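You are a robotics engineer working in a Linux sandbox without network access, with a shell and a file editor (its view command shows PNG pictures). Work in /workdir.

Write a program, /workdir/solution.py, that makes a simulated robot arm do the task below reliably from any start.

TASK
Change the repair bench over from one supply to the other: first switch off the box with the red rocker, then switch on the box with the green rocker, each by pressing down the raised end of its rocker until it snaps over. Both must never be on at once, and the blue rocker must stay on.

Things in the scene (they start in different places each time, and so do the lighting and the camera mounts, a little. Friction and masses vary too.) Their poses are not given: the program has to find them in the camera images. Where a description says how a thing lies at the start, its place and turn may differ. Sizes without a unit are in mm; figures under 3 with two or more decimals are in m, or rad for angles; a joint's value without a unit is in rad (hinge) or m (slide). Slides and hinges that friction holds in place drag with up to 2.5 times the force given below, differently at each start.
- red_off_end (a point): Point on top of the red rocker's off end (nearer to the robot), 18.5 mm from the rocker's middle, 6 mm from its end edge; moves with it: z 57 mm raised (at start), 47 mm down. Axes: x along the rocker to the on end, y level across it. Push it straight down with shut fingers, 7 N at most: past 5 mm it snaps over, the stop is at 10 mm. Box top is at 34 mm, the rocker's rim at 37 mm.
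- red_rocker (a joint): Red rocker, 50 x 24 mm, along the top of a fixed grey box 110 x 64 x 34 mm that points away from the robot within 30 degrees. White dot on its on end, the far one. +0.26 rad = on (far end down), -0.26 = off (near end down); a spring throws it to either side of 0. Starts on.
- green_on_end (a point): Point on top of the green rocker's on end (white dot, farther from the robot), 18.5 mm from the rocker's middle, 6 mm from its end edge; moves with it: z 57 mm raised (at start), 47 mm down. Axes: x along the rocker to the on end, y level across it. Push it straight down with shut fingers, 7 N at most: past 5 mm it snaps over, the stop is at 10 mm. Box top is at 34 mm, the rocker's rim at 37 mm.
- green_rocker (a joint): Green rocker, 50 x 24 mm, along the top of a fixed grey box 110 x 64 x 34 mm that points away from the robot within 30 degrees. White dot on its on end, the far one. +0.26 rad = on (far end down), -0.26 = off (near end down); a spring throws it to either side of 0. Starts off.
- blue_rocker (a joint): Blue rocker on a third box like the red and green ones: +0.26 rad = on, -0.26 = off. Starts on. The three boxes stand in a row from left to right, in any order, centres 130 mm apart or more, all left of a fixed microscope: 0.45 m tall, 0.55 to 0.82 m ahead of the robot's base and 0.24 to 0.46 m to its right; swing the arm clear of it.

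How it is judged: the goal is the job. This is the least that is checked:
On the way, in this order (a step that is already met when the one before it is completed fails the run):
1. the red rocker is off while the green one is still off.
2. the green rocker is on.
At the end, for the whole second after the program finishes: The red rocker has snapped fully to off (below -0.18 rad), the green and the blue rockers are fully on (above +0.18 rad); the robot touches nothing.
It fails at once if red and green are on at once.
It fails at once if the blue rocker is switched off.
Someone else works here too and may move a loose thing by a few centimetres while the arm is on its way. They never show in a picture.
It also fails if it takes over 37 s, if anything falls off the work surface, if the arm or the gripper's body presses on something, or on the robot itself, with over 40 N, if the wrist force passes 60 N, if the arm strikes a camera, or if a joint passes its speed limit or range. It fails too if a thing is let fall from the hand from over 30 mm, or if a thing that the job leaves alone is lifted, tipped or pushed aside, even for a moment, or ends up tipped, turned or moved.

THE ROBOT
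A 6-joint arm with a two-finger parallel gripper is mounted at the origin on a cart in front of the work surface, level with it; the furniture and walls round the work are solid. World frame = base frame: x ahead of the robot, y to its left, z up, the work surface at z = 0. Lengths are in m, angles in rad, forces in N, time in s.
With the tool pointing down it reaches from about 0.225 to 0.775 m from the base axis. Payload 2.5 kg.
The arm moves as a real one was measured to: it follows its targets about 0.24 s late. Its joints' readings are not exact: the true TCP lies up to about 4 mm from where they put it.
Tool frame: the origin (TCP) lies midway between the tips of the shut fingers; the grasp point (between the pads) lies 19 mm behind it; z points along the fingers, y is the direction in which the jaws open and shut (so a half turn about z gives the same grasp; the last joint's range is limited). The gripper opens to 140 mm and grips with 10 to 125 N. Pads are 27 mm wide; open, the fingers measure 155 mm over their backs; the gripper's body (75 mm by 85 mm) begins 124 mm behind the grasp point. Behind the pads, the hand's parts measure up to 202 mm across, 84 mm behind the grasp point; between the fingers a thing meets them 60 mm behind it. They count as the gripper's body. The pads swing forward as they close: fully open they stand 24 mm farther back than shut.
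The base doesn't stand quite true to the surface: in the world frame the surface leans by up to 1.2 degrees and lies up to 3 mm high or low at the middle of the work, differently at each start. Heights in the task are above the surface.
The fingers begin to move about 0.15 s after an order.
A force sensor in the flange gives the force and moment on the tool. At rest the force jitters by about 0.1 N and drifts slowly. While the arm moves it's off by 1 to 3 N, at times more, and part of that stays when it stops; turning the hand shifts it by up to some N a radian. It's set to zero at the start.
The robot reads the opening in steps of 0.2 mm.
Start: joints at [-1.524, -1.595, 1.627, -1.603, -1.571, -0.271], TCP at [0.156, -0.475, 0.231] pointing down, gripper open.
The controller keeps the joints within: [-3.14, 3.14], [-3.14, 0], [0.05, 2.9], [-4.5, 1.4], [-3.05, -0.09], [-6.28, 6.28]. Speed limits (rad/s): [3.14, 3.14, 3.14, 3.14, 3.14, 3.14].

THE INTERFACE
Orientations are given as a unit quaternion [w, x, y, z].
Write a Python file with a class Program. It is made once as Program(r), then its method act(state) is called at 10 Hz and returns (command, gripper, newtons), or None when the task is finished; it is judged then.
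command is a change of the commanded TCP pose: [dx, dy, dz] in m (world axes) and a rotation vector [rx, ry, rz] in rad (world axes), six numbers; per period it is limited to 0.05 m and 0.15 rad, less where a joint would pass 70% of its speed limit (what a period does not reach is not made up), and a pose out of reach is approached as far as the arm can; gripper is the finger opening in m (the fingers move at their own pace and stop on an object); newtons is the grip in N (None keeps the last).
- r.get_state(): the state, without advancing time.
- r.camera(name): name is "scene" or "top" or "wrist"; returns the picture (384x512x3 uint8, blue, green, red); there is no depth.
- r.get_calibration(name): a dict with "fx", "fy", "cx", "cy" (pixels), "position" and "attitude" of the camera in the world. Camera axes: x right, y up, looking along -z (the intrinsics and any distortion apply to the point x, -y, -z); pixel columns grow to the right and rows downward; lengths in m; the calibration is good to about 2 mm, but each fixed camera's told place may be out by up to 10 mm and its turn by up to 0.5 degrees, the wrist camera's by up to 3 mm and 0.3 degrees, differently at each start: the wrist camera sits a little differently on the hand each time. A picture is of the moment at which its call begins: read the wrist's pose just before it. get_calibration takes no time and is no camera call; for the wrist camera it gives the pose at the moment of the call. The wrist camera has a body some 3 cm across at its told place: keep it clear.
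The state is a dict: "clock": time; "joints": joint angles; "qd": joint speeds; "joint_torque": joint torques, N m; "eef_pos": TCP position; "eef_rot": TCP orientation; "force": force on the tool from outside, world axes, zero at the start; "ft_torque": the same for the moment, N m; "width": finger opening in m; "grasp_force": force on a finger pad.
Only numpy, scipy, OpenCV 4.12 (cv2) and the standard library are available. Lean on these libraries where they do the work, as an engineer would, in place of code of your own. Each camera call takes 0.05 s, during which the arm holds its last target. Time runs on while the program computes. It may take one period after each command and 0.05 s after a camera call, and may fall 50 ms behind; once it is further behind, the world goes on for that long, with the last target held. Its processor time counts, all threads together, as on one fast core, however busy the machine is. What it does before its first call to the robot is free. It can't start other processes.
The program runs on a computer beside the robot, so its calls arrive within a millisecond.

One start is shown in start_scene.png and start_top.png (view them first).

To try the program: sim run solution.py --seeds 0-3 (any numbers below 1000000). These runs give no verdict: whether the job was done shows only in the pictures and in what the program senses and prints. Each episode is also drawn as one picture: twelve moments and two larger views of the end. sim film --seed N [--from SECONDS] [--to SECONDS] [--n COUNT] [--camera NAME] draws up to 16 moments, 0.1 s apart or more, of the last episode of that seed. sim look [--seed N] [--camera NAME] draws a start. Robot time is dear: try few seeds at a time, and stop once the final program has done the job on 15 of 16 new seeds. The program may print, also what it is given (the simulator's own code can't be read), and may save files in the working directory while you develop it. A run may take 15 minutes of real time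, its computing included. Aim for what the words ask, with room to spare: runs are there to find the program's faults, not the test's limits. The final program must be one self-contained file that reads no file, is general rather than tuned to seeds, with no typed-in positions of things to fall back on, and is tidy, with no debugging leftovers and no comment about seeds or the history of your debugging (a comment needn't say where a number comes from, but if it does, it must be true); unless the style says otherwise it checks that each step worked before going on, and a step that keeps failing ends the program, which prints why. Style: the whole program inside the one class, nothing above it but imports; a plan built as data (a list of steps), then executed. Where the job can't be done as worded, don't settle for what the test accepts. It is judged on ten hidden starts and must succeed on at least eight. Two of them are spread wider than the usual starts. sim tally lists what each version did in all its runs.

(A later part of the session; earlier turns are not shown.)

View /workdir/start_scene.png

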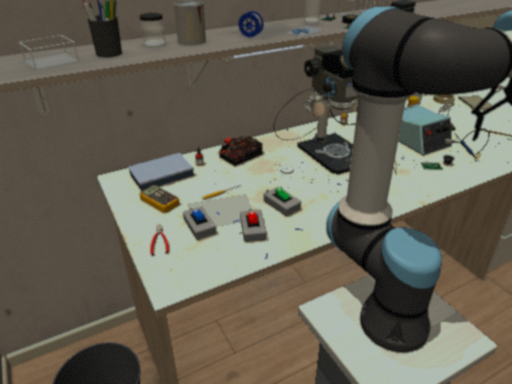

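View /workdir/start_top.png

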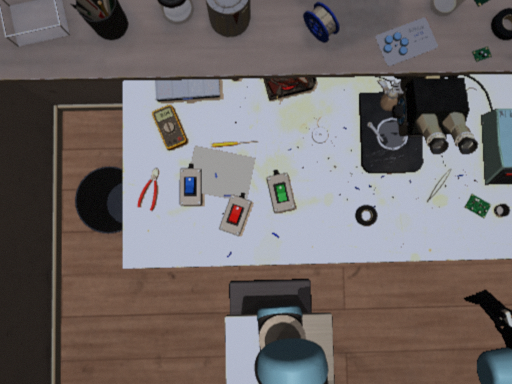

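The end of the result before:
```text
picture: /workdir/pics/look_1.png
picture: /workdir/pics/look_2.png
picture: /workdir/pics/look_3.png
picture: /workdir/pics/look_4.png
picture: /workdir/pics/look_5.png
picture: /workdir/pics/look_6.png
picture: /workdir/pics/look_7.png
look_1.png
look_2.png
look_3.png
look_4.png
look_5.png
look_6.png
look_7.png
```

```bash
cd /workdir; python3 -c "
import cv2,numpy as np
I=[cv2.imread(f'pics/look_{i}.png') for i in range(1,8)]
print([i.shape for i in I])
cv2.imwrite('m.png',np.vstack([np.hstack(I[:3]),np.hstack(I[3:6])]))"
```

View /workdir/m.png

View /workdir/pics/look_7.png

```text
[(384, 512, 3), (384, 512, 3), (384, 512, 3), (384, 512, 3), (384, 512, 3), (384, 512, 3), (384, 512, 3)]
```

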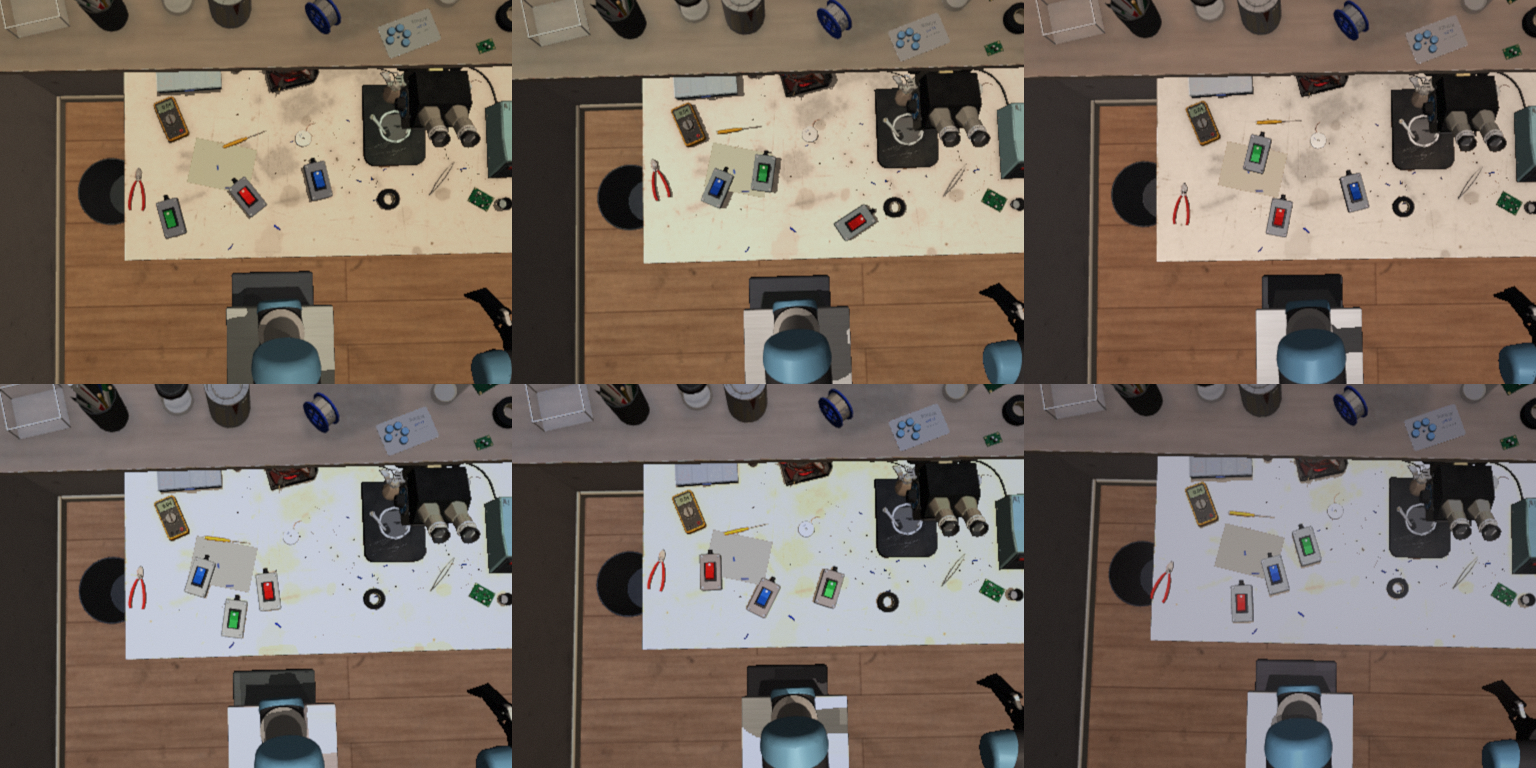

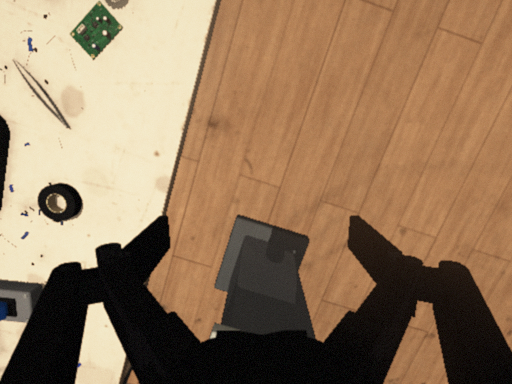

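```bash
cd /workdir; mkdir -p dev; cat > probe0.py <<'E'
import numpy as np, cv2
class Program:
    def __init__(s,r):
        s.r=r
        print(r.get_state())
        for c in ['top','scene','wrist']:
            print(c,r.get_calibration(c))
    def act(s,st): return None
E
sim run probe0.py --seeds 1
```

```text
seed 1: ran (1.3 s)
  peaks (forces smoothed over 0.04 s; joint_speed as a share of its limit): {'wrist_N': 0.02, 'joint_speed': 0.0}
  printed:
    {'clock': 0.0, 'joints': array([-1.5243  , -1.5945  ,  1.6272  , -1.6035  , -1.5708  , -0.271296]), 'qd': array([-0.00035181,  0.00074514, -0.00217783, -0.00101652,  0.00309528,
            0.00208403]), 'joint_torque': array([ 3.96153764e-01, -2.26513519e+01, -2.37140227e+01, -2.64861904e+00,
            3.87385834e-02,  4.79395112e-03]), 'eef_pos': array([ 0.15624399, -0.47496976,  0.23119886]), 'eef_rot': array([ 2.58095841e-06,  8.10083389e-01, -5.86314679e-01, -2.91327187e-07]), 'force': array([0., 0., 0.]), 'ft_torque': array([0.00879702, 0.00586434, 0.00331481]), 'grasp_force': 0.0, 'width': 0.14008}
    top {'fx': 462.3662470948974, 'fy': 462.3662470948974, 'cx': 260.2456944906225, 'cy': 189.01228778262268, 'position': array([0.44740486, 0.06943478, 1.38979652]), 'attitude': array([-0.70024656, -0.01052317,  0.01386899,  0.71368878])}
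    scene {'fx': 429.965124252653, 'fy': 429.965124252653, 'cx': 260.40574502190134, 'cy': 185.68182039156403, 'position': array([-0.3810645 ,  0.55677139,  0.80595522]), 'attitude': array([-0.46088528, -0.23804885,  0.39397585,  0.75874932])}
    wrist {'fx': 270.33652160723557, 'fy': 270.33652160723557, 'cx': 256.954421021537, 'cy': 192.94480669360112, 'position': array([ 0.18493152, -0.54476785,  0.45518354]), 'attitude': array([-0.15693067,  0.01796927, -0.1137973 ,  0.98086699])}
1 run
```

```bash
cd /workdir; cat > probe1.py <<'E'
import numpy as np, cv2, pickle, time
from scipy.spatial.transform import Rotation as Rot
def R(q): return Rot.from_quat([q[1],q[2],q[3],q[0]])
class Program:
    def __init__(s,r):
        s.r=r; s.st=r.get_state(); s.p=s.st['eef_pos'].copy(); s.R=R(s.st['eef_rot']); s.g=s.run(); s.log=[]; s.pics=[]
    def act(s,st):
        s.st=st; s.log.append((st,s.p.copy()))
        c=next(s.g,None)
        if c is None:
            pickle.dump((s.log,s.pics),open('/workdir/dev/p1.pkl','wb')); return None
        return c,0.0,40
    def snap(s,n):
        c=s.r.get_calibration(n); im=s.r.camera(n); s.pics.append((n,c,im,s.st)); return im,c
    def find(s,n,col,near=None):
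        im,c=s.snap(n); b,g,r=cv2.split(im.astype(float))
        m={'r':(r>2*g)&(r>2*b)&(r>70),'g':(g>1.6*r)&(g>1.4*b)&(g>70)}[col].astype('uint8')
        best=None
        for k in cv2.findContours(m,0,1)[0]:
            k=k[:,0].astype(float)
            d=R(c['attitude']).apply(np.c_[(k[:,0]-c['cx'])/c['fx'],-(k[:,1]-c['cy'])/c['fy'],-np.ones(len(k))])
            P=(c['position']+d*((.052-c['position'][2])/d[:,2])[:,None])[:,:2].astype('float32')*1000
            (x,y),(w,h),a=cv2.minAreaRect(P)
            if w<h: w,h,a=h,w,a+90
            e=abs(w-50)+abs(h-24)+30*(1-cv2.contourArea(P)/(w*h+1e-6))
            a=np.radians(a)
            if np.cos(a)*x+np.sin(a)*y<0: a+=np.pi
            if best is None or e<best[0]: best=(e,np.array([x,y])/1000,a,w,h)
        print(n,col,best); return best[1],best[2]
    def to(s,p,yaw,T,wait=5):
        p0=s.p.copy(); Rt=Rot.from_euler('z',yaw)*Rot.from_euler('x',np.pi); rv=(Rt*s.R.inv()).as_rotvec(); n=int(T*10); u0=0
        for i in range(1,n+1):
            t=i/n; u=t*t*(3-2*t); d=(np.array(p)-p0)*(u-u0); s.p=s.p+d
            yield np.r_[d,rv*(u-u0)]; u0=u
        s.R=Rt
        for i in range(wait): yield np.zeros(6)
    def run(s):
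        F={k:s.find('top',k) for k in 'rg'}
        yield from s.to([.36,-.15,.2],.6,1.5,0)
        for k,sg in (('r',-1),('g',1)):
            c,a=F[k]; left=np.array([-np.sin(a),np.cos(a)])
            yield from s.to([*(c-.075*left),.11],a+np.pi/2,2,7)
            c,a=s.find('wrist',k); ax=np.array([np.cos(a),np.sin(a)])
            t=c+sg*.0195*ax
            yield from s.to([*t,.075],a+np.pi/2,1,7)
            s.snap('wrist'); f0=s.st['force'][2]
            while s.p[2]>.042 and s.st['force'][2]-f0<7:
                s.p[2]-=.0006; yield np.array([0,0,-.0006,0,0,0])
                f=s.st['force'][2]-f0
                s.pk=max(getattr(s,'pk',0),f)
                if s.pk>1.5 and f<.3: break
            s.pk=0
            s.snap('wrist')
            yield from s.to([*t,.075],a+np.pi/2,.6,5)
            s.snap('wrist')
            yield from s.to([*(c-.075*left),.11],a+np.pi/2,1,6)
            s.snap('wrist')
E
sim run probe1.py --seeds 1; python3 -c "
import pickle,numpy as np,cv2
np.set_printoptions(precision=2,suppress=True,linewidth=200)
L,P=pickle.load(open('dev/p1.pkl','rb'))
for s,p in L: print('%.2f'%s['clock'],p*1000,(s['eef_pos']-p)*1000,s['force'],'%.1f'%(s['width']*1000))
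W=[p[2] for p in P if p[0]=='wrist']
cv2.imwrite('m.png',np.vstack([np.hstack([cv2.resize(w[60:290,140:370],None,fx=1.6,fy=1.6) for w in W[i:i+5]]) for i in (0,5)]))
"
```

View /workdir/m.png

```text
seed 1: ran (25.0 s)
  peaks (forces smoothed over 0.04 s; joint_speed as a share of its limit): {'wrist_N': 14.29, 'joint_speed': 0.28}
  printed:
    top r (6.205979285139543, array([0.47500018, 0.10269562]), np.float64(0.6559664038907252), 50.177955627441406, 26.199331283569336)
    top g (7.337368190341834, array([0.41334763, 0.32613614]), np.float64(0.30273054256749965), 47.48548889160156, 23.668445587158203)
    wrist r (4.4282745538071975, array([0.47713712, 0.08495763]), np.float64(0.6777862819129897), 48.03609848022461, 23.960357666015625)
    wrist g (35.151019210730475, array([0.40511984, 0.30788318]), np.float64(0.23960999617563647), 25.401639938354492, 21.088186264038086)
seed 1 drawn, picture: /workdir/pics/film_2_1.png
1 run
0.00 [ 156.24 -474.97  231.2 ] [0. 0. 0.] [0. 0. 0.] 140.1
0.20 [ 158.84 -470.83  230.8 ] [-2.51 -4.03  0.38] [-0.19 -0.31 -0.25] 140.1
0.30 [ 166.15 -459.18  229.68] [ -8.88 -14.17   1.33] [-0.46 -0.43 -0.15] 130.1
0.40 [ 177.43 -441.17  227.95] [-16.84 -26.94   2.51] [ 0.   -0.82  0.59] 105.2
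0.50 [ 191.98 -417.97  225.73] [-24.66 -39.75   3.81] [-0.14  0.41  0.76] 80.2
0.60 [ 209.07 -390.72  223.11] [-31.41 -51.19   5.05] [ 0.53  0.43 -0.12] 55.1
0.70 [ 227.97 -360.58  220.22] [-36.68 -60.55   6.12] [ 1.34  0.86 -1.35] 30.1
0.80 [ 247.95 -328.71  217.16] [-40.34 -67.5    6.93] [1.26 1.03 0.25] 5.1
0.90 [ 268.29 -296.26  214.04] [-42.37 -71.9    7.44] [1.96 3.2  0.08] 0.0
1.00 [ 288.28 -264.39  210.98] [-42.85 -73.67   7.57] [2.34 3.18 1.54] 0.0
1.10 [ 307.17 -234.25  208.09] [-41.84 -72.78   7.4 ] [ 1.15  5.05 -0.21] 0.0
1.20 [ 324.26 -207.    205.47] [-39.41 -69.18   6.91] [ 2.63  6.25 -0.68] 0.0
1.30 [ 338.81 -183.8   203.24] [-35.56 -62.85   6.17] [2.07 7.22 1.77] 0.0
1.40 [ 350.1  -165.79  201.52] [-30.27 -53.75   5.21] [ 3.29  8.72 -0.48] 0.0
1.50 [ 357.4  -154.14  200.4 ] [-23.45 -41.87   4.07] [ 2.08  9.06 -0.6 ] 0.0
1.60 [ 360. -150.  200.] [-15.06 -27.16   2.61] [ 1.09 11.34 -1.27] 0.0
1.70 [ 361.17 -148.6   199.35] [ -8.81 -15.5    1.99] [ 0.84  9.88 -0.36] 0.0
1.80 [ 364.5  -144.59  197.48] [ -7.62 -11.59   2.92] [ 0.37 10.61  0.78] 0.0
1.90 [ 369.77 -138.26  194.53] [ -9.38 -12.51   4.64] [ 1.29 10.    0.61] 0.0
2.00 [ 376.72 -129.9   190.64] [-12.36 -15.58   6.72] [ 0.4  10.08  0.06] 0.0
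2.10 [ 385.12 -119.8   185.94] [-15.61 -19.35   8.74] [ 0.11 10.46  0.4 ] 0.0
2.20 [ 394.72 -108.26  180.56] [-18.66 -23.07  10.57] [ 0.53 10.97 -0.75] 0.0
2.30 [405.29 -95.55 174.64] [-21.31 -26.42  12.15] [ 0.34 11.3   0.28] 0.0
2.40 [416.58 -81.97 168.32] [-23.47 -29.23  13.45] [-1.08 10.46  1.3 ] 0.0
2.50 [428.36 -67.82 161.73] [-25.11 -31.42  14.46] [-1.29 12.03  0.17] 0.0
2.60 [440.37 -53.37 155.  ] [-26.22 -32.94  15.16] [-3.   12.33  0.3 ] 0.0
2.70 [452.39 -38.92 148.27] [-26.79 -33.77  15.56] [-3.29 11.15  0.98] 0.0
2.80 [464.16 -24.77 141.68] [-26.82 -33.9   15.64] [-4.21 11.64  1.27] 0.0
2.90 [475.45 -11.19 135.36] [-26.32 -33.32  15.4 ] [-5.36 12.45 -0.14] 0.0
3.00 [486.02   1.52 129.44] [-25.29 -32.02  14.83] [-6.68 11.53 -0.09] 0.0
3.10 [495.63  13.06 124.06] [-23.71 -30.02  13.93] [-6.42 11.54 -0.2 ] 0.0
3.20 [504.03  23.16 119.36] [-21.6  -27.31  12.7 ] [-5.52 11.67 -0.99] 0.0
3.30 [510.98  31.52 115.47] [-18.94 -23.9   11.12] [-7.79 11.31 -0.5 ] 0.0
3.40 [516.24  37.85 112.52] [-15.73 -19.81   9.22] [-7.5  10.39  0.31] 0.0
3.50 [519.58  41.86 110.65] [-11.97 -15.03   7.  ] [-8.39 11.09 -0.78] 0.0
3.60 [520.74  43.26 110.  ] [-7.65 -9.58  4.44] [-8.24 10.28 -1.31] 0.0
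3.70 [520.74  43.26 110.  ] [-3.96 -4.95  2.27] [-8.69 10.   -0.95] 0.0
3.80 [520.74  43.26 110.  ] [-1.89 -2.34  1.08] [-8.35 10.32 -0.25] 0.0
3.90 [520.74  43.26 110.  ] [-0.87 -1.06  0.47] [-9.42 10.14  0.2 ] 0.0
4.00 [520.74  43.26 110.  ] [-0.39 -0.48  0.21] [-9.07 10.16  0.03] 0.0
4.10 [520.74  43.26 110.  ] [-0.18 -0.2   0.09] [-9.38 10.03 -0.42] 0.0
4.20 [520.74  43.26 110.  ] [-0.08 -0.09  0.03] [-9.12  9.82 -0.1 ] 0.0
4.30 [520.74  43.26 110.  ] [-0.03 -0.04  0.02] [-9.46 10.05 -0.04] 0.0
4.45 [519.1   44.09 109.02] [ 1.6  -0.82  0.96] [-9.3   9.77 -0.1 ] 0.0
4.55 [514.63  46.33 106.36] [ 5.48 -2.75  3.26] [-8.56  9.97  0.12] 0.0
4.65 [508.04  49.63 102.44] [10.04 -5.05  5.94] [-8.25  9.05  0.62] 0.0
4.75 [500.05  53.63  97.68] [14.18 -7.09  8.41] [-8.03 10.15  0.65] 0.0
4.85 [491.35  58.    92.5 ] [17.21 -8.57 10.21] [-7.86  9.74  0.48] 0.0
4.95 [482.64  62.36  87.32] [18.85 -9.37 11.19] [-8.86  9.01 -0.12] 0.0
5.05 [474.65  66.36  82.56] [18.95 -9.39 11.26] [-9.5   9.81  0.11] 0.0
5.15 [468.06  69.67  78.64] [17.45 -8.62 10.37] [-8.7   9.67  0.62] 0.0
5.25 [463.59  71.9   75.98] [14.32 -7.05  8.52] [-9.21 10.32 -1.05] 0.0
5.35 [461.95  72.73  75.  ] [ 9.55 -4.69  5.69] [-9.16  9.14 -0.14] 0.0
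5.45 [461.95  72.73  75.  ] [ 4.99 -2.43  2.99] [-9.13  9.58 -0.29] 0.0
5.55 [461.95  72.73  75.  ] [ 2.37 -1.15  1.44] [-8.65  9.87  0.1 ] 0.0
5.65 [461.95  72.73  75.  ] [ 1.09 -0.52  0.66] [-9.15  9.87 -0.44] 0.0
5.75 [461.95  72.73  75.  ] [ 0.49 -0.24  0.3 ] [-8.81 10.17  0.04] 0.0
5.85 [461.95  72.73  75.  ] [ 0.22 -0.1   0.13] [-8.95  9.8   0.16] 0.0
5.95 [461.95  72.73  75.  ] [ 0.09 -0.05  0.06] [-9.16  9.91 -0.12] 0.0
6.05 [461.95  72.73  75.  ] [ 0.04 -0.02  0.02] [-8.97 10.04  0.15] 0.0
6.20 [461.95  72.73  74.4 ] [ 0.02 -0.01  0.6 ] [-9.09 10.01  0.43] 0.0
6.30 [461.95  72.73  73.8 ] [ 0.01 -0.    1.  ] [-9.    9.7   0.04] 0.0
6.40 [461.95  72.73  73.2 ] [ 0.01 -0.    1.21] [-9.29  9.8   0.39] 0.0
6.50 [461.95  72.73  72.6 ] [ 0.   -0.    1.31] [-8.95  9.66  0.14] 0.0
6.60 [461.95  72.73  72.  ] [-0.   -0.    1.35] [-8.62 10.14 -0.04] 0.0
6.70 [461.95  72.73  71.4 ] [ 0.01 -0.    1.38] [-9.07  9.65  0.27] 0.0
6.80 [461.95  72.73  70.8 ] [ 0.   -0.    1.38] [-8.92 10.08 -0.35] 0.0
6.90 [461.95  72.73  70.2 ] [ 0.   -0.    1.39] [-8.9  10.01  0.04] 0.0
7.00 [461.95  72.73  69.6 ] [ 0.   -0.    1.39] [-8.63 10.07  0.24] 0.0
7.10 [461.95  72.73  69.  ] [-0.   -0.    1.39] [-8.78  9.73  0.12] 0.0
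7.20 [461.95  72.73  68.4 ] [-0.   -0.    1.39] [-9.06  9.6   0.18] 0.0
7.30 [461.95  72.73  67.8 ] [0.   0.   1.39] [-9.13  9.55 -0.17] 0.0
7.40 [461.95  72.73  67.2 ] [-0.   -0.    1.39] [-8.73  9.62  0.28] 0.0
7.50 [461.95  72.73  66.6 ] [-0.   -0.    1.39] [-9.22  9.98  0.61] 0.0
7.60 [461.95  72.73  66.  ] [0.   0.   1.39] [-8.98 10.    0.32] 0.0
7.70 [461.95  72.73  65.4 ] [0.   0.   1.39] [-8.75  9.58  0.3 ] 0.0
7.80 [461.95  72.73  64.8 ] [-0.   -0.    1.39] [-9.07  9.76  1.02] 0.0
7.90 [461.95  72.73  64.2 ] [-0.   -0.    1.39] [-8.86  9.75  0.34] 0.0
8.00 [461.95  72.73  63.6 ] [ 0.   -0.    1.39] [-8.75  9.89  0.78] 0.0
8.10 [461.95  72.73  63.  ] [-0.   -0.    1.39] [-8.9   9.68  0.71] 0.0
8.20 [461.95  72.73  62.4 ] [-0.   -0.    1.39] [-8.55 10.22  0.23] 0.0
8.30 [461.95  72.73  61.8 ] [ 0.   -0.    1.39] [-9.03  9.83  0.68] 0.0
8.40 [461.95  72.73  61.2 ] [ 0.   -0.    1.39] [-8.65  9.81  0.52] 0.0
8.50 [461.95  72.73  60.6 ] [0.   0.   1.39] [-8.53  9.93  0.46] 0.0
8.60 [461.95  72.73  60.  ] [ 0.   -0.    1.39] [-9.26 10.28  0.14] 0.0
8.70 [461.95  72.73  59.4 ] [ 0.   -0.    1.39] [-9.26  9.94  0.32] 0.0
8.80 [461.95  72.73  58.8 ] [ 0.   -0.    1.39] [-9.25  9.98 -0.03] 0.0
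8.90 [461.95  72.73  58.2 ] [ 0.   -0.    1.39] [-9.11  9.95  0.61] 0.0
9.00 [461.95  72.73  57.6 ] [ 0.   -0.    1.39] [-9.03  9.79  0.38] 0.0
9.10 [461.95  72.73  57.  ] [-0.   -0.    1.39] [-9.17  9.82  0.16] 0.0
9.20 [461.95  72.73  56.4 ] [-0.   -0.    1.39] [-8.88  9.91  0.36] 0.0
9.30 [461.95  72.73  55.8 ] [0.   0.   1.39] [-8.83 10.14  0.47] 0.0
9.40 [461.95  72.73  55.2 ] [0.1  0.01 1.52] [-10.55  10.22   5.55] -0.0
9.50 [461.95  72.73  54.6 ] [ 0.06 -0.08  1.68] [-13.46   9.12   9.01] -0.0
9.65 [461.95  72.73  56.11] [-0.25 -0.35 -0.6 ] [-16.9    6.95  12.17] -0.0
9.75 [461.95  72.73  59.89] [-0.36 -0.36 -4.21] [-15.29   7.54   9.1 ] -0.0
9.85 [461.95  72.73  64.8 ] [ 0.   -0.02 -7.59] [-9.31  9.87  0.15] -0.0
9.95 [461.95  72.73  69.71] [-0.03 -0.   -9.67] [-9.23  9.75 -0.68] -0.0
10.05 [461.95  72.73  73.49] [ 0.02 -0.   -9.51] [-8.28 10.25  0.45] -0.0
10.15 [461.95  72.73  75.  ] [ 0.06 -0.01 -6.97] [-8.62  9.82  0.48] -0.0
10.25 [461.95  72.73  75.  ] [ 0.08 -0.01 -3.73] [-8.81  9.68 -0.06] -0.0
10.35 [461.95  72.73  75.  ] [ 0.08 -0.01 -1.78] [-9.08  9.52  0.13] -0.0
10.45 [461.95  72.73  75.  ] [ 0.05 -0.01 -0.81] [-8.74 10.2   0.22] -0.0
10.55 [461.95  72.73  75.  ] [ 0.03 -0.   -0.36] [-8.51 10.06 -0.13] -0.0
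10.65 [461.95  72.73  75.  ] [ 0.03 -0.   -0.16] [-8.75 10.09  0.05] -0.0
10.80 [463.65  71.41  75.98] [-1.66  1.26 -1.  ] [-9.03  9.99 -0.25] -0.0
10.90 [468.28  67.82  78.64] [-5.71  4.39 -3.29] [-8.79 10.23  0.02] -0.0
11.00 [475.11  62.53  82.56] [-10.43   8.09  -5.98] [-9.29  9.63 -0.34] -0.0
11.10 [483.4   56.11  87.32] [-14.66  11.41  -8.46] [-9.69 10.13 -0.19] -0.0
11.20 [492.41  49.13  92.5 ] [-17.72  13.86 -10.19] [-9.51 10.15  0.11] -0.0
11.30 [501.43  42.14  97.68] [-19.34  15.19 -11.12] [-9.56 10.69 -0.22] -0.0
11.40 [509.72  35.72 102.44] [-19.41  15.3  -11.17] [-8.78  9.77 -0.69] -0.0
11.50 [516.54  30.43 106.36] [-17.83  14.09 -10.27] [-9.17  9.81 -0.39] -0.0
11.60 [521.18  26.84 109.02] [-14.6   11.57  -8.42] [-9.73 10.15 -0.17] -0.0
11.70 [522.88  25.52 110.  ] [-9.71  7.72 -5.62] [-9.29  9.58 -0.58] -0.0
11.80 [522.88  25.52 110.  ] [-5.04  4.03 -2.88] [-8.91  9.76  0.04] -0.0
11.90 [522.88  25.52 110.  ] [-2.4   1.92 -1.41] [-8.96 10.13  0.41] -0.0
12.00 [522.88  25.52 110.  ] [-1.1   0.87 -0.66] [-8.5   9.2  -0.43] -0.0
12.10 [522.88  25.52 110.  ] [-0.49  0.39 -0.3 ] [-8.84  9.98 -0.37] -0.0
12.20 [522.88  25.52 110.  ] [-0.21  0.17 -0.13] [-8.92 10.12 -0.43] -0.0
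12.30 [522.88  25.52 110.  ] [-0.1   0.08 -0.06] [-9.04 10.29  0.17] -0.0
12.45 [522.25  27.18 110.  ] [ 0.59 -1.56 -0.02] [-8.89  9.63  0.26] -0.0
12.55 [520.44  31.94 110.  ] [ 2.18 -5.74 -0.01] [-8.74  9.66  0.39] -0.0
12.65 [517.59  39.44 110.  ] [  4.24 -11.13  -0.02] [-8.79  9.86  0.67] -0.0
12.75 [513.82  49.34 110.  ] [  6.39 -16.72  -0.02] [-9.45  8.8   0.43] -0.0
12.85 [509.26  61.31 110.  ] [  8.44 -21.97  -0.02] [-8.18  9.92  0.14] -0.0
12.95 [504.05  74.99 110.  ] [ 10.27 -26.61  -0.04] [-8.35  9.84  1.03] -0.0
13.05 [498.32  90.05 110.  ] [ 11.9  -30.57  -0.  ] [-9.06 10.11  0.45] -0.0
13.15 [492.2  106.14 110.  ] [ 13.22 -33.75   0.01] [-8.77 10.46  0.72] -0.0
13.25 [485.81 122.92 110.  ] [ 14.24 -36.17   0.02] [-7.15 11.05  0.48] -0.0
13.35 [479.29 140.03 110.  ] [ 14.96 -37.8    0.03] [-7.47 10.06 -0.2 ] -0.0
13.45 [472.78 157.15 110.  ] [ 15.37 -38.66   0.03] [-8.53  9.09  0.44] -0.0
13.55 [466.39 173.93 110.  ] [ 15.44 -38.73   0.02] [-8.03 10.86  0.47] -0.0
13.65 [460.27 190.02 110.  ] [ 15.19 -38.03   0.01] [-6.92 10.71 -0.51] -0.0
13.75 [454.54 205.08 110.  ] [ 14.63 -36.54   0.02] [-6.72 10.39  0.35] -0.0
13.85 [449.33 218.76 110.  ] [ 13.72 -34.26   0.01] [-7.12 11.42 -1.25] -0.0
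13.95 [444.77 230.73 110.  ] [ 12.5  -31.2    0.01] [-8.09 11.46 -0.01] -0.0
14.05 [441.   240.63 110.  ] [ 10.95 -27.34   0.01] [-7.04 10.57  0.74] -0.0
14.15 [438.15 248.13 110.  ] [  9.07 -22.68   0.01] [-6.33 11.23  0.29] -0.0
14.25 [436.34 252.89 110.  ] [  6.88 -17.23   0.01] [-7.38 10.82  1.29] -0.0
14.35 [435.71 254.55 110.  ] [  4.39 -10.97   0.01] [-7.16 11.28  0.36] -0.0
14.45 [435.71 254.55 110.  ] [ 2.26 -5.64  0.  ] [-8.   12.01 -0.25] -0.0
14.55 [435.71 254.55 110.  ] [ 1.07 -2.66  0.  ] [-7.14 11.68 -0.19] -0.0
14.65 [435.71 254.55 110.  ] [ 0.49 -1.21  0.  ] [-6.84 11.02  0.19] -0.0
14.75 [435.71 254.55 110.  ] [ 0.21 -0.54 -0.  ] [-6.58 11.   -0.07] -0.0
14.85 [435.71 254.55 110.  ] [ 0.1  -0.24 -0.  ] [-7.05 11.41  0.29] -0.0
14.95 [435.71 254.55 110.  ] [ 0.04 -0.11 -0.01] [-6.83 11.28  0.04] -0.0
15.05 [435.71 254.55 110.  ] [ 0.02 -0.05  0.  ] [-7.23 11.63 -0.06] -0.0
15.20 [435.38 256.17 109.02] [ 0.33 -1.59  0.96] [-6.72 10.97 -0.11] -0.0
15.30 [434.5  260.57 106.36] [ 1.11 -5.39  3.27] [-7.37 11.29 -0.29] -0.0
15.40 [433.19 267.07 102.44] [ 2.06 -9.88  6.  ] [-6.41 11.    0.34] -0.0
15.50 [431.61 274.95  97.68] [  2.9  -13.93   8.45] [-6.45 10.75 -0.07] -0.0
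15.60 [429.88 283.53  92.5 ] [  3.53 -16.9   10.2 ] [-7.29 10.6   0.06] -0.0
15.70 [428.16 292.11  87.32] [  3.9  -18.49  11.21] [-7.24 10.26 -0.51] -0.0
15.80 [426.58 299.99  82.56] [  3.94 -18.59  11.27] [-6.55 11.21 -0.65] -0.0
15.90 [425.27 306.48  78.64] [  3.64 -17.12  10.37] [-6.65 11.43 -0.77] -0.0
16.00 [424.39 310.89  75.98] [  2.99 -14.06   8.51] [-6.44 10.6   0.25] -0.0
16.10 [424.06 312.51  75.  ] [ 1.99 -9.39  5.67] [-6.92 11.09 -0.13] -0.0
16.20 [424.06 312.51  75.  ] [ 1.02 -4.92  2.97] [-7.44 11.84 -0.01] -0.0
16.30 [424.06 312.51  75.  ] [ 0.47 -2.35  1.39] [-6.67 12.12 -0.1 ] -0.0
16.40 [424.06 312.51  75.  ] [ 0.2  -1.07  0.63] [-6.45 11.17 -0.04] -0.0
16.50 [424.06 312.51  75.  ] [ 0.09 -0.48  0.27] [-6.65 11.24  0.08] -0.0
16.60 [424.06 312.51  75.  ] [ 0.04 -0.21  0.12] [-6.65 11.42  0.01] -0.0
16.70 [424.06 312.51  75.  ] [ 0.01 -0.09  0.06] [-7.11 11.46  0.26] -0.0
16.80 [424.06 312.51  75.  ] [ 0.01 -0.04  0.03] [-6.85 11.32  0.12] -0.0
16.95 [424.06 312.51  74.4 ] [ 0.   -0.01  0.59] [-7.09 11.09  0.37] -0.0
17.05 [424.06 312.51  73.8 ] [ 0.01 -0.    1.  ] [-6.71 11.33  0.5 ] -0.0
17.15 [424.06 312.51  73.2 ] [0.   0.   1.21] [-6.43 11.65  0.23] -0.0
17.25 [424.06 312.51  72.6 ] [0.   0.   1.31] [-6.59 11.63  0.15] -0.0
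17.35 [424.06 312.51  72.  ] [-0.    0.    1.35] [-6.59 11.55 -0.34] -0.0
17.45 [424.06 312.51  71.4 ] [0.   0.   1.38] [-6.68 11.86  0.58] -0.0
17.55 [424.06 312.51  70.8 ] [-0.    0.    1.38] [-6.6  11.58  0.08] -0.0
17.65 [424.06 312.51  70.2 ] [-0.   -0.    1.39] [-6.76 11.41  0.07] -0.0
17.75 [424.06 312.51  69.6 ] [0.   0.   1.39] [-6.3  11.54  0.49] -0.0
17.85 [424.06 312.51  69.  ] [0.   0.   1.39] [-6.25 11.96  0.48] -0.0
17.95 [424.06 312.51  68.4 ] [0.   0.   1.39] [-6.7  11.94  0.32] -0.0
18.05 [424.06 312.51  67.8 ] [-0.   -0.    1.39] [-6.62 11.83  0.4 ] -0.0
18.15 [424.06 312.51  67.2 ] [-0.    0.    1.39] [-6.54 11.56  0.1 ] -0.0
18.25 [424.06 312.51  66.6 ] [-0.   -0.    1.39] [-6.26 11.19  0.68] -0.0
18.35 [424.06 312.51  66.  ] [-0.    0.    1.39] [-6.28 11.34  0.5 ] -0.0
18.45 [424.06 312.51  65.4 ] [0.   0.   1.39] [-7.19 11.68  0.43] -0.0
18.55 [424.06 312.51  64.8 ] [0.   0.01 1.39] [-6.83 11.6   0.39] -0.0
18.65 [424.06 312.51  64.2 ] [0.   0.   1.39] [-6.6  11.62  0.22] -0.0
18.75 [424.06 312.51  63.6 ] [-0.   -0.    1.39] [-6.41 11.19  0.47] -0.0
18.85 [424.06 312.51  63.  ] [-0.   -0.    1.39] [-6.04 11.66  0.46] -0.0
18.95 [424.06 312.51  62.4 ] [0.   0.   1.39] [-6.12 11.33 -0.09] -0.0
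19.05 [424.06 312.51  61.8 ] [-0.   -0.    1.39] [-6.34 11.6   0.04] -0.0
19.15 [424.06 312.51  61.2 ] [-0.   -0.    1.39] [-6.55 10.94 -0.08] -0.0
19.25 [424.06 312.51  60.6 ] [0.   0.   1.39] [-6.32 10.97  0.89] -0.0
19.35 [424.06 312.51  60.  ] [-0.   -0.    1.39] [-6.39 11.63  0.01] -0.0
19.45 [424.06 312.51  59.4 ] [-0.    0.    1.39] [-6.29 10.77  0.36] -0.0
19.55 [424.06 312.51  58.8 ] [0.   0.   1.39] [-6.4  11.48  0.05] -0.0
19.65 [424.06 312.51  58.2 ] [0.   0.   1.39] [-6.47 11.38  0.14] -0.0
19.75 [424.06 312.51  57.6 ] [-0.    0.    1.39] [-6.83 11.13  0.19] -0.0
19.85 [424.06 312.51  57.  ] [-0.    0.    1.39] [-6.7  11.23  0.15] -0.0
19.95 [424.06 312.51  56.4 ] [0.   0.   1.39] [-6.68 11.44  0.19] -0.0
20.05 [424.06 312.51  55.8 ] [-0.   -0.    1.39] [-6.95 11.45  0.1 ] -0.0
20.15 [424.06 312.51  55.2 ] [0.   0.   1.39] [-6.95 11.33 -0.04] -0.0
20.25 [424.06 312.51  54.6 ] [0.   0.   1.39] [-6.47 11.36  0.1 ] -0.0
20.35 [424.06 312.51  54.  ] [0.   0.   1.39] [-6.45 11.34 -0.1 ] -0.0
20.45 [424.06 312.51  53.4 ] [0.   0.   1.39] [-6.22 11.72 -0.38] -0.0
20.55 [424.06 312.51  52.8 ] [0.   0.   1.39] [-6.47 11.32  0.03] -0.0
20.65 [424.06 312.51  52.2 ] [0.1  0.03 1.48] [-6.78 11.    3.03] -0.0
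20.75 [424.06 312.51  51.6 ] [0.29 0.1  1.76] [-7.33 10.35  6.82] -0.0
20.85 [424.06 312.51  51.  ] [0.57 0.19 2.  ] [-6.19 10.81  7.86] 0.0
21.00 [424.06 312.51  52.78] [ 0.97  0.29 -0.26] [-4.32 11.58  9.11] 0.0
21.10 [424.06 312.51  57.22] [ 0.84  0.24 -4.48] [-4.63 11.51  5.9 ] 0.0
21.20 [424.06 312.51  63.  ] [ 0.1   0.02 -8.92] [-6.72 11.75 -0.74] -0.0
21.30 [424.06 312.51  68.78] [ -0.03  -0.02 -11.4 ] [-6.49 11.78 -0.21] -0.0
21.40 [424.06 312.51  73.22] [  0.02   0.01 -11.21] [-6.8  11.37 -0.16] -0.0
21.50 [424.06 312.51  75.  ] [ 0.07  0.03 -8.19] [-7.12 11.61 -0.07] -0.0
21.60 [424.06 312.51  75.  ] [ 0.1   0.04 -4.38] [-6.98 11.13 -0.13] -0.0
21.70 [424.06 312.51  75.  ] [ 0.08  0.03 -2.09] [-6.75 11.33  0.21] -0.0
21.80 [424.06 312.51  75.  ] [ 0.05  0.02 -0.95] [-6.44 11.75  0.14] -0.0
21.90 [424.06 312.51  75.  ] [ 0.02  0.01 -0.43] [-6.43 11.9   0.1 ] -0.0
22.00 [424.06 312.51  75.  ] [ 0.03  0.01 -0.18] [-6.59 11.48 -0.05] -0.0
22.15 [424.16 310.38  75.98] [-0.06  2.03 -1.01] [-6.75 11.72 -0.09] -0.0
22.25 [424.42 304.58  78.64] [-0.36  7.06 -3.31] [-6.18 12.03 -0.25] -0.0
22.35 [424.8  296.05  82.56] [-0.62 12.98 -6.01] [-6.73 11.79  0.28] -0.0
22.45 [425.27 285.68  87.32] [-0.83 18.28 -8.44] [-6.41 11.9  -0.38] -0.0
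22.55 [425.77 274.4   92.5 ] [ -0.92  22.17 -10.19] [-6.56 12.01 -0.45] -0.0
22.65 [426.28 263.12  97.68] [ -0.92  24.25 -11.13] [-7.04 11.2   0.31] -0.0
22.75 [426.74 252.76 102.44] [ -0.84  24.36 -11.14] [-6.06 11.43 -0.15] -0.0
22.85 [427.12 244.22 106.36] [ -0.7   22.43 -10.23] [-6.08 11.89 -0.2 ] -0.0
22.95 [427.38 238.43 109.02] [-0.51 18.4  -8.37] [-6.08 12.12  1.04] -0.0
23.05 [427.48 236.29 110.  ] [-0.27 12.28 -5.56] [-6.59 11.96 -0.5 ] -0.0
23.15 [427.48 236.29 110.  ] [-0.06  6.42 -2.87] [-6.85 11.22  0.05] -0.0
23.25 [427.48 236.29 110.  ] [ 0.    3.06 -1.35] [-6.51 11.23  0.12] -0.0
23.35 [427.48 236.29 110.  ] [ 0.01  1.4  -0.6 ] [-6.9  11.47  0.22] -0.0
23.45 [427.48 236.29 110.  ] [ 0.01  0.63 -0.27] [-6.51 12.1   0.09] -0.0
23.55 [427.48 236.29 110.  ] [ 0.01  0.28 -0.12] [-6.33 11.99  0.28] -0.0
23.65 [427.48 236.29 110.  ] [ 0.    0.12 -0.06] [-6.83 11.77 -0.11] -0.0
```

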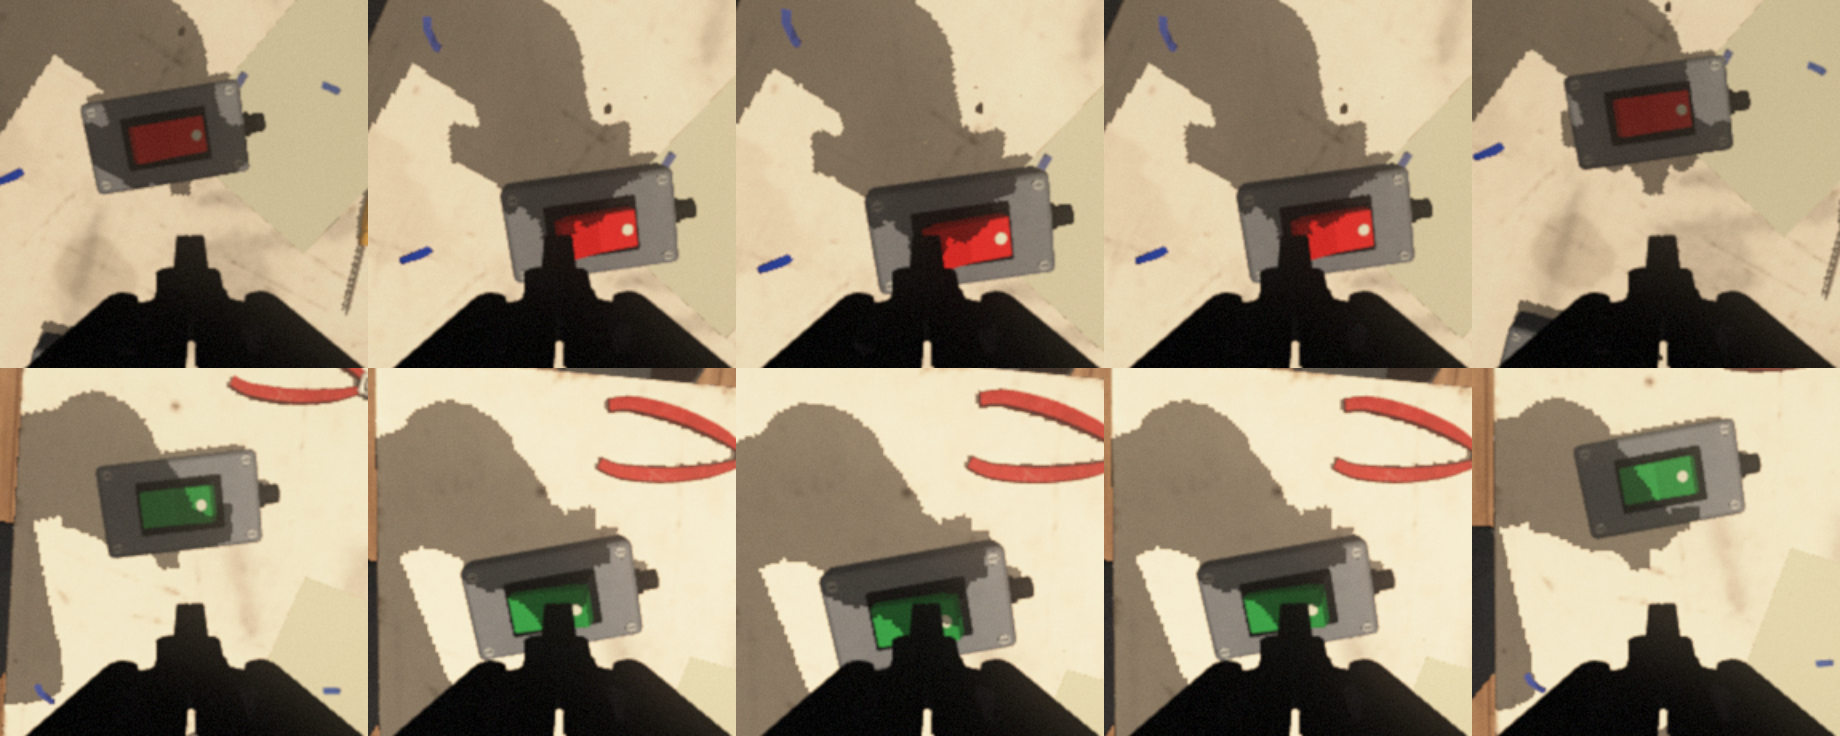

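```bash
cd /workdir; python3 -c "
import pickle,numpy as np,cv2
from scipy.spatial.transform import Rotation as Rot
np.set_printoptions(precision=2,suppress=True,linewidth=220)
L,P=pickle.load(open('dev/p1.pkl','rb'))
W=[p for p in P if p[0]=='wrist']
for p in W[:2]+W[5:7]:
  s=p[3]; R=Rot.from_quat(s['eef_rot'],scalar_first=True); print(R.inv().apply(p[1]['position']-s['eef_pos'])*1000,(R.inv()*Rot.from_quat(p[1]['attitude'],scalar_first=True)).as_euler('xyz',degrees=True))
print(W[0][2][147,210:280:3].T); print(W[5][2][146,218:288:3].T)
cv2.imwrite('m.png',np.vstack([np.hstack([cv2.resize(W[i][2][y:y+80,200:310],None,fx=7,fy=7,interpolation=cv2.INTER_CUBIC) for i,y in r]) for r in (((0,105),(5,100)),((3,165),(8,170)))]))
"
```

View /workdir/m.png

```text
[  75.27   -5.44 -223.98] [166.77  -0.03  90.03]
[  75.27   -5.44 -223.99] [166.77  -0.03  90.03]
[  75.27   -5.44 -223.98] [166.77  -0.03  90.03]
[  75.27   -5.44 -223.98] [166.77  -0.03  90.03]
[[ 53  54  45  27  31  32  32  23  27  28  23  26  29  27  34  30  27  57  58  34  35  58  53  55]
 [ 59  61  53  31  36  37  38  30  33  36  33  32  32  29  40  36  35  71  72  39  41  62  60  63]
 [ 64  67  58  33  86 105 104  99 101 101  97 100 104 104 111 103 105 106 114 108  47  65  65  68]]
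[[ 60  60  57  29  42  43  40  40  40  45  47  44  45  42  63 161 179 101  59  49  43  70  74 132]
 [ 68  66  64  44  78  83  78  77  78  81  84  80  77  79 134 205 213 160 119  67  53  79  83 146]
 [ 73  73  70  37  49  49  45  46  47  50  52  50  50  51  66 206 224 122  66  62  58  85  90 154]]
```

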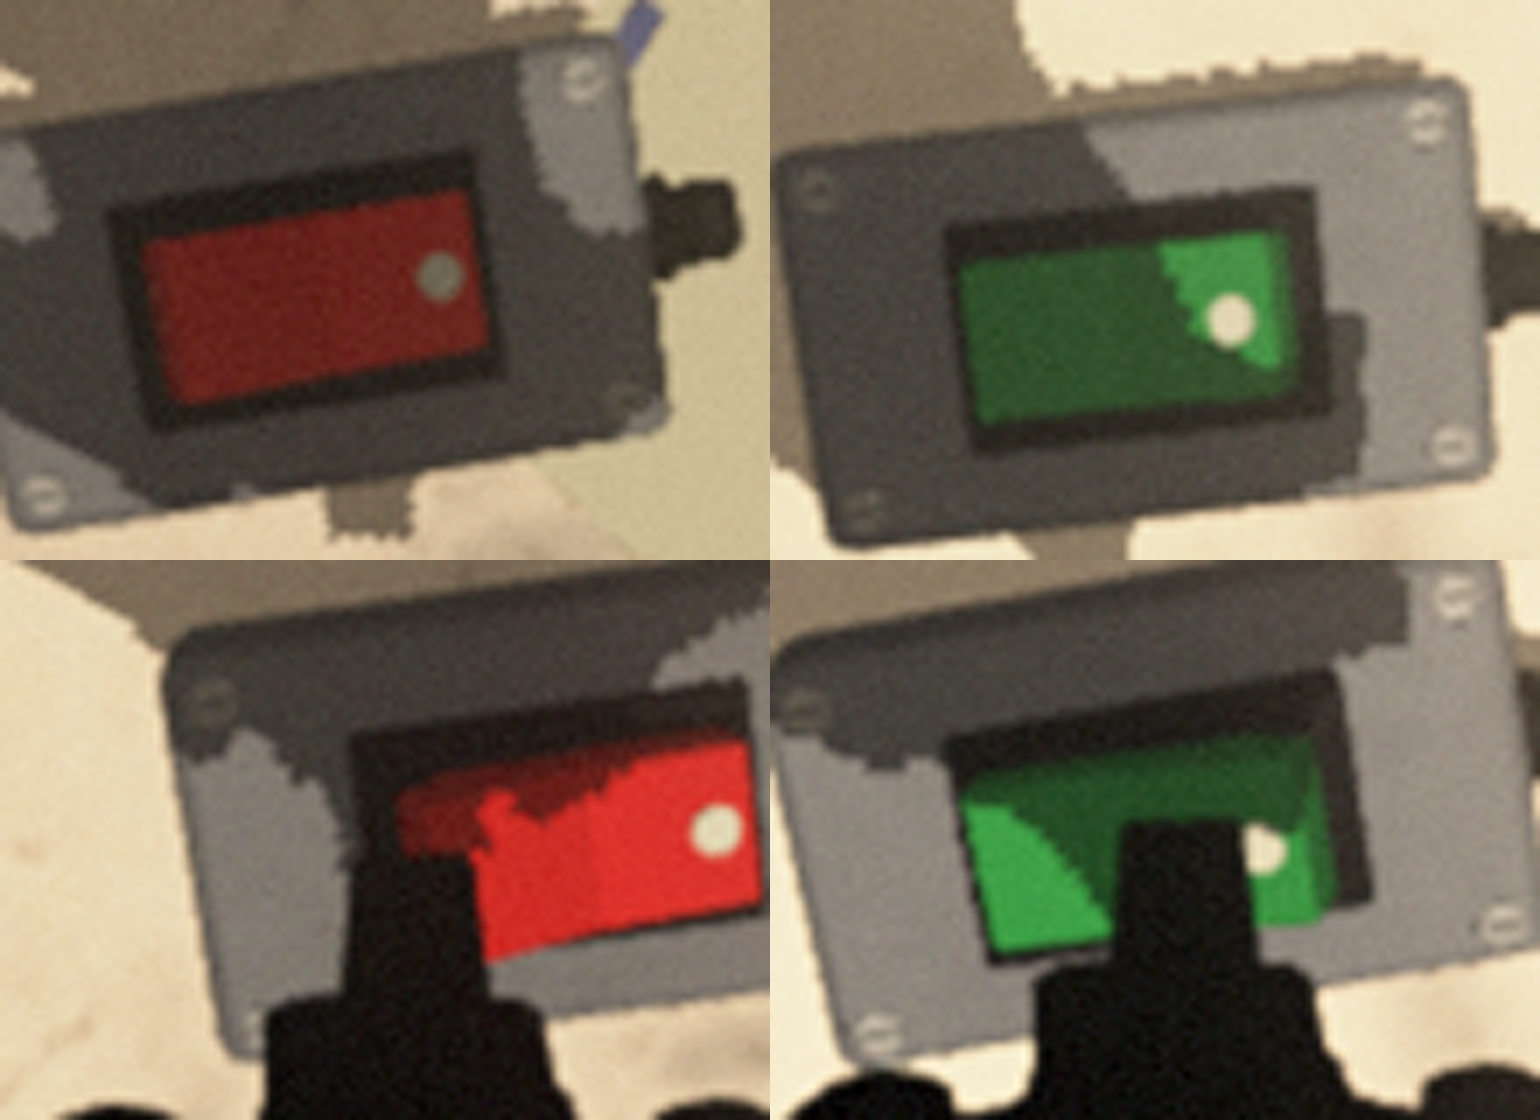

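```bash
cd /workdir; cat > solution.py <<'E'
import cv2
import numpy as np
from scipy.spatial.transform import Rotation


class Program:
    """Switches the red rocker off, then the green rocker on."""

    class StepFailed(Exception):
        pass

    ON, OFF = 1, -1
    CHANNEL = {"green": 1, "red": 2}
    ROCKER_SIZE = np.array([0.050, 0.024])
    MIDDLE_Z = 0.052
    END_RISE = 0.005
    LOOK_Z = 0.105
    LOOK_ASIDE = 0.040
    BASELINE = 0.070

    def __init__(self, r):
        self.r = r
        self.state = r.get_state()
        self.position = np.array(self.state["eef_pos"])
        self.rotation = self.as_rotation(self.state["eef_rot"])
        self.rockers = {}
        self.commands = self.execute()

    def act(self, state):
        self.state = state
        command = next(self.commands, None)
        return None if command is None else (command, 0.0, 40.0)

    @staticmethod
    def as_rotation(wxyz):
        return Rotation.from_quat(np.roll(wxyz, -1))

    def command(self, position, rotation):
        change = np.r_[position - self.position, (rotation * self.rotation.inv()).as_rotvec()]
        self.position, self.rotation = np.array(position), rotation
        return change

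    def move(self, position, yaw, speed=0.35):
        start, facing = self.position, self.rotation
        turn = (Rotation.from_euler("xz", [np.pi, yaw]) * facing.inv()).as_rotvec()
        periods = max(3, int(np.ceil(15 * max(np.linalg.norm(position - start) / speed, np.linalg.norm(turn) / 1.3))))
        for t in np.arange(1, periods + 1) / periods:
            u = t * t * (3 - 2 * t)
            yield self.command(start + u * (position - start), Rotation.from_rotvec(u * turn) * facing)

    def settle(self):
        for _ in range(12):
            yield np.zeros(6)
            if np.linalg.norm(self.state["eef_pos"] - self.position) < 0.0005:
                return

    def picture(self, camera):
        calibration = self.r.get_calibration(camera)
        return self.r.camera(camera), calibration

    def rays(self, cal, pixels):
        u, v = np.atleast_2d(pixels).T
        return self.as_rotation(cal["attitude"]).apply(
            np.c_[(u - cal["cx"]) / cal["fx"], (cal["cy"] - v) / cal["fy"], -np.ones(len(u))])

    def on_plane(self, cal, pixels, z):
        rays = self.rays(cal, pixels)
        return cal["position"] + rays * ((z - cal["position"][2]) / rays[:, 2:])

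    def purity(self, image, colour):
        image = cv2.GaussianBlur(image.astype(np.float32), (0, 0), 0.6)
        own = image[..., self.CHANNEL[colour]]
        other = np.delete(image, self.CHANNEL[colour], axis=2).max(axis=2)
        return (own - other) / (own + 15)

    def blobs(self, purity, cal, colour, z):
        mask = (purity > {"red": 0.36, "green": 0.19}[colour]).astype(np.uint8)
        found = []
        for contour in cv2.findContours(mask, cv2.RETR_EXTERNAL, cv2.CHAIN_APPROX_NONE)[0]:
            if len(contour) < 12:
                continue
            outline = self.on_plane(cal, contour[:, 0], z)[:, :2].astype(np.float32)
            centre, size, degrees = cv2.minAreaRect(outline * 1000)
            centre, size = np.array(centre) / 1000, np.array(size) / 1000
            heading = np.radians(degrees + (90 if size[0] < size[1] else 0))
            axis = np.array([np.cos(heading), np.sin(heading), 0])
            axis *= np.sign(axis[:2] @ centre)
            misfit = np.abs(np.sort(size)[::-1] / self.ROCKER_SIZE - 1).sum() + 1 - cv2.contourArea(outline) / (size.prod() + 1e-9)
            found.append(dict(centre=np.r_[centre, z], axis=axis, misfit=misfit, hull=cv2.convexHull(contour)))
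        return sorted(found, key=lambda blob: blob["misfit"])

    def sight(self, colour):
        image, cal = self.picture("wrist")
        purity = self.purity(image, colour)
        expected = self.rockers[colour]["centre"]
        for blob in self.blobs(purity, cal, colour, expected[2]):
            if blob["misfit"] > 0.8 or np.linalg.norm(blob["centre"] - expected) > 0.06:
                continue
            inside = cv2.fillConvexPoly(np.zeros(purity.shape, np.uint8), blob["hull"], 1)
            inside = cv2.erode(inside, np.ones((3, 3), np.uint8)) > 0
            pale = inside & (purity < 0.5 * np.median(purity[inside]))
            count, _, stats, centroids = cv2.connectedComponentsWithStats(pale.astype(np.uint8))
            if count > 1:
                return dict(blob, cal=cal, dot=centroids[1 + np.argmax(stats[1:, cv2.CC_STAT_AREA])])
        raise self.StepFailed("no rocker")

    def look_from(self, colour, back):
        rocker = self.rockers[colour]
        left = np.cross([0, 0, 1], rocker["axis"])
        place = rocker["centre"] - back * rocker["axis"] - self.LOOK_ASIDE * left
        place[2] = self.LOOK_Z
        yield from self.move(place, np.arctan2(left[1], left[0]))
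        yield from self.settle()
        return self.sight(colour)

    def measure(self, colour, state):
        first = yield from self.look_from(colour, self.BASELINE)
        self.rockers[colour] = first
        second = yield from self.look_from(colour, 0)
        a, b = (self.rays(v["cal"], v["dot"])[0] for v in (first, second))
        reach = np.linalg.lstsq(np.c_[a, -b], second["cal"]["position"] - first["cal"]["position"], rcond=None)[0]
        dot = second["cal"]["position"] - 0 + reach[1] * b
        z = dot[2] + state * self.END_RISE
        second["centre"] = second["cal"]["position"] + (second["centre"] - second["cal"]["position"]) * (z - second["cal"]["position"][2]) / (second["centre"][2] - second["cal"]["position"][2])
        second["dot3"] = dot
        self.rockers[colour] = second
E
cat > exp1.txt <<'E'

    def execute(self):
        import pickle
        np.set_printoptions(precision=1,suppress=True)
        im,cal=self.picture('top')
        for c in self.CHANNEL:
            self.rockers[c]=self.blobs(self.purity(im,c),cal,c,.052)[0]
        yield from self.move(np.array([.4,-.125,.2]),0.4,.5)
        yield from self.measure('red',1)
        k=self.rockers['red']; c=k['centre']; ax=k['axis']; left=np.cross([0,0,1],ax); yaw=np.arctan2(left[1],left[0])
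        print('centre',c*1000,'dot',(k['dot3']-c)@ax*1000,k['misfit'])
        st=1
        for x0,slope in TRIALS:
            out=-st*ax
            def P(h): return c+out*(x0-slope*(h-.0065))+np.array([0,0,h])
            h=.012
            yield from self.move(P(h)+[0,0,.01],yaw); yield from self.move(P(h),yaw); yield from self.settle()
            f0=self.state['force']; pk=0
            print('TRIAL',x0,slope,st,self.state['clock'])
            while h>-.008:
                h-=.0005; yield self.command(P(h),self.rotation)
                f=self.state['force']-f0; e=self.state['eef_pos']-c
                if abs(f[2])>1 or pk>1.5: print('  x %.1f h %.1f fz %.1f fo %.1f fl %.1f'%(e@out*1000,e[2]*1000,f[2],f@out,f@left))
                pk=max(pk,f[2])
                if f[2]>18 or (pk>2.5 and f[2]<.5): break
            yield from self.move(self.position+[0,0,.02],yaw)
            v=yield from self.look_from('red',0)
            d=(self.on_plane(v['cal'],v['dot'],c[2])[0]-c)@ax*1000
            print('dot',d,(v['centre']-c)*1000); st=1 if d>17 else -1
E
(cat solution.py exp1.txt; echo "TRIALS=[(.018,.7),(.018,1.0),(.013,0),(.018,.4)]") > probe2.py; sim run probe2.py --seeds 1
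```

```text
seed 1: ran (26.05 s)
  peaks (forces smoothed over 0.04 s; joint_speed as a share of its limit): {'wrist_N': 28.38, 'joint_speed': 0.3}
  printed:
    centre [477.8  84.3  48.7] dot 19.317374714868865 0.1389057185658208
    TRIAL 0.018 0.7 1 6.85
      x 16.8 h 8.2 fz 1.6 fo -0.6 fl 0.4
      x 16.9 h 7.9 fz 4.3 fo -0.3 fl 0.8
      x 17.3 h 7.4 fz 4.7 fo 0.5 fl 1.7
      x 17.8 h 6.9 fz 5.4 fo 1.4 fl 1.7
      x 18.2 h 6.3 fz 5.2 fo 2.3 fl 2.1
      x 18.7 h 5.8 fz 5.3 fo 3.0 fl 2.1
      x 19.1 h 5.3 fz 4.8 fo 3.1 fl 2.3
      x 19.5 h 4.7 fz 5.2 fo 3.6 fl 2.7
      x 19.9 h 4.2 fz 4.5 fo 4.0 fl 2.7
      x 20.2 h 3.7 fz 3.8 fo 3.3 fl 2.0
      x 20.5 h 3.2 fz 1.9 fo 1.7 fl 0.9
      x 20.8 h 2.7 fz 1.3 fo 1.4 fl 0.8
      x 21.1 h 2.2 fz 0.4 fo 0.6 fl 0.3
    dot 15.297724021496935 [-1.7 -1.2  0. ]
    TRIAL 0.018 1.0 -1 11.4
      x 27.7 h -3.2 fz 8.3 fo -4.6 fl 2.1
      x 27.9 h -3.5 fz 18.0 fo -11.0 fl 5.1
    dot 18.760248082977295 [-0.   0.3  0. ]
    TRIAL 0.013 0 1 17.25
      x 13.0 h 8.2 fz 2.4 fo 0.6 fl -0.2
      x 12.9 h 7.9 fz 8.1 fo 2.8 fl 1.6
      x 13.2 h 7.5 fz 10.8 fo 6.3 fl 3.4
      x 13.5 h 7.0 fz 13.5 fo 9.4 fl 3.9
      x 13.8 h 6.4 fz 15.7 fo 12.5 fl 4.6
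      x 14.1 h 5.9 fz 18.0 fo 15.9 fl 4.8
      x 14.4 h 5.3 fz 19.6 fo 18.5 fl 5.5
    dot 18.645683203028522 [-0.3  0.3  0. ]
    TRIAL 0.018 0.4 1 21.2
      x 17.3 h 8.2 fz 2.0 fo 0.0 fl 0.3
      x 17.3 h 7.9 fz 5.6 fo 0.7 fl 1.7
      x 17.7 h 7.4 fz 6.8 fo 2.4 fl 2.6
      x 18.0 h 6.9 fz 8.0 fo 4.2 fl 2.9
      x 18.4 h 6.4 fz 9.1 fo 5.4 fl 3.6
      x 18.7 h 5.8 fz 9.5 fo 7.4 fl 3.4
      x 19.1 h 5.3 fz 10.0 fo 8.3 fl 4.1
      x 19.4 h 4.7 fz 10.5 fo 9.3 fl 3.9
      x 19.4 h 4.3 fz 7.7 fo 7.2 fl 2.7
      x 19.4 h 3.8 fz 4.1 fo 3.5 fl 1.4
      x 19.6 h 3.2 fz 3.4 fo 2.5 fl 0.9
      x 19.7 h 2.7 fz 1.7 fo 1.3 fl 0.5
      x 19.8 h 2.2 fz 0.8 fo 0.8 fl 0.0
      x 20.0 h 1.7 fz 0.3 fo 0.5 fl 0.6
    dot 11.97986615535912 [-2.9 -2.1  0. ]
seed 1 drawn, picture: /workdir/pics/film_3_1.png
1 run
```

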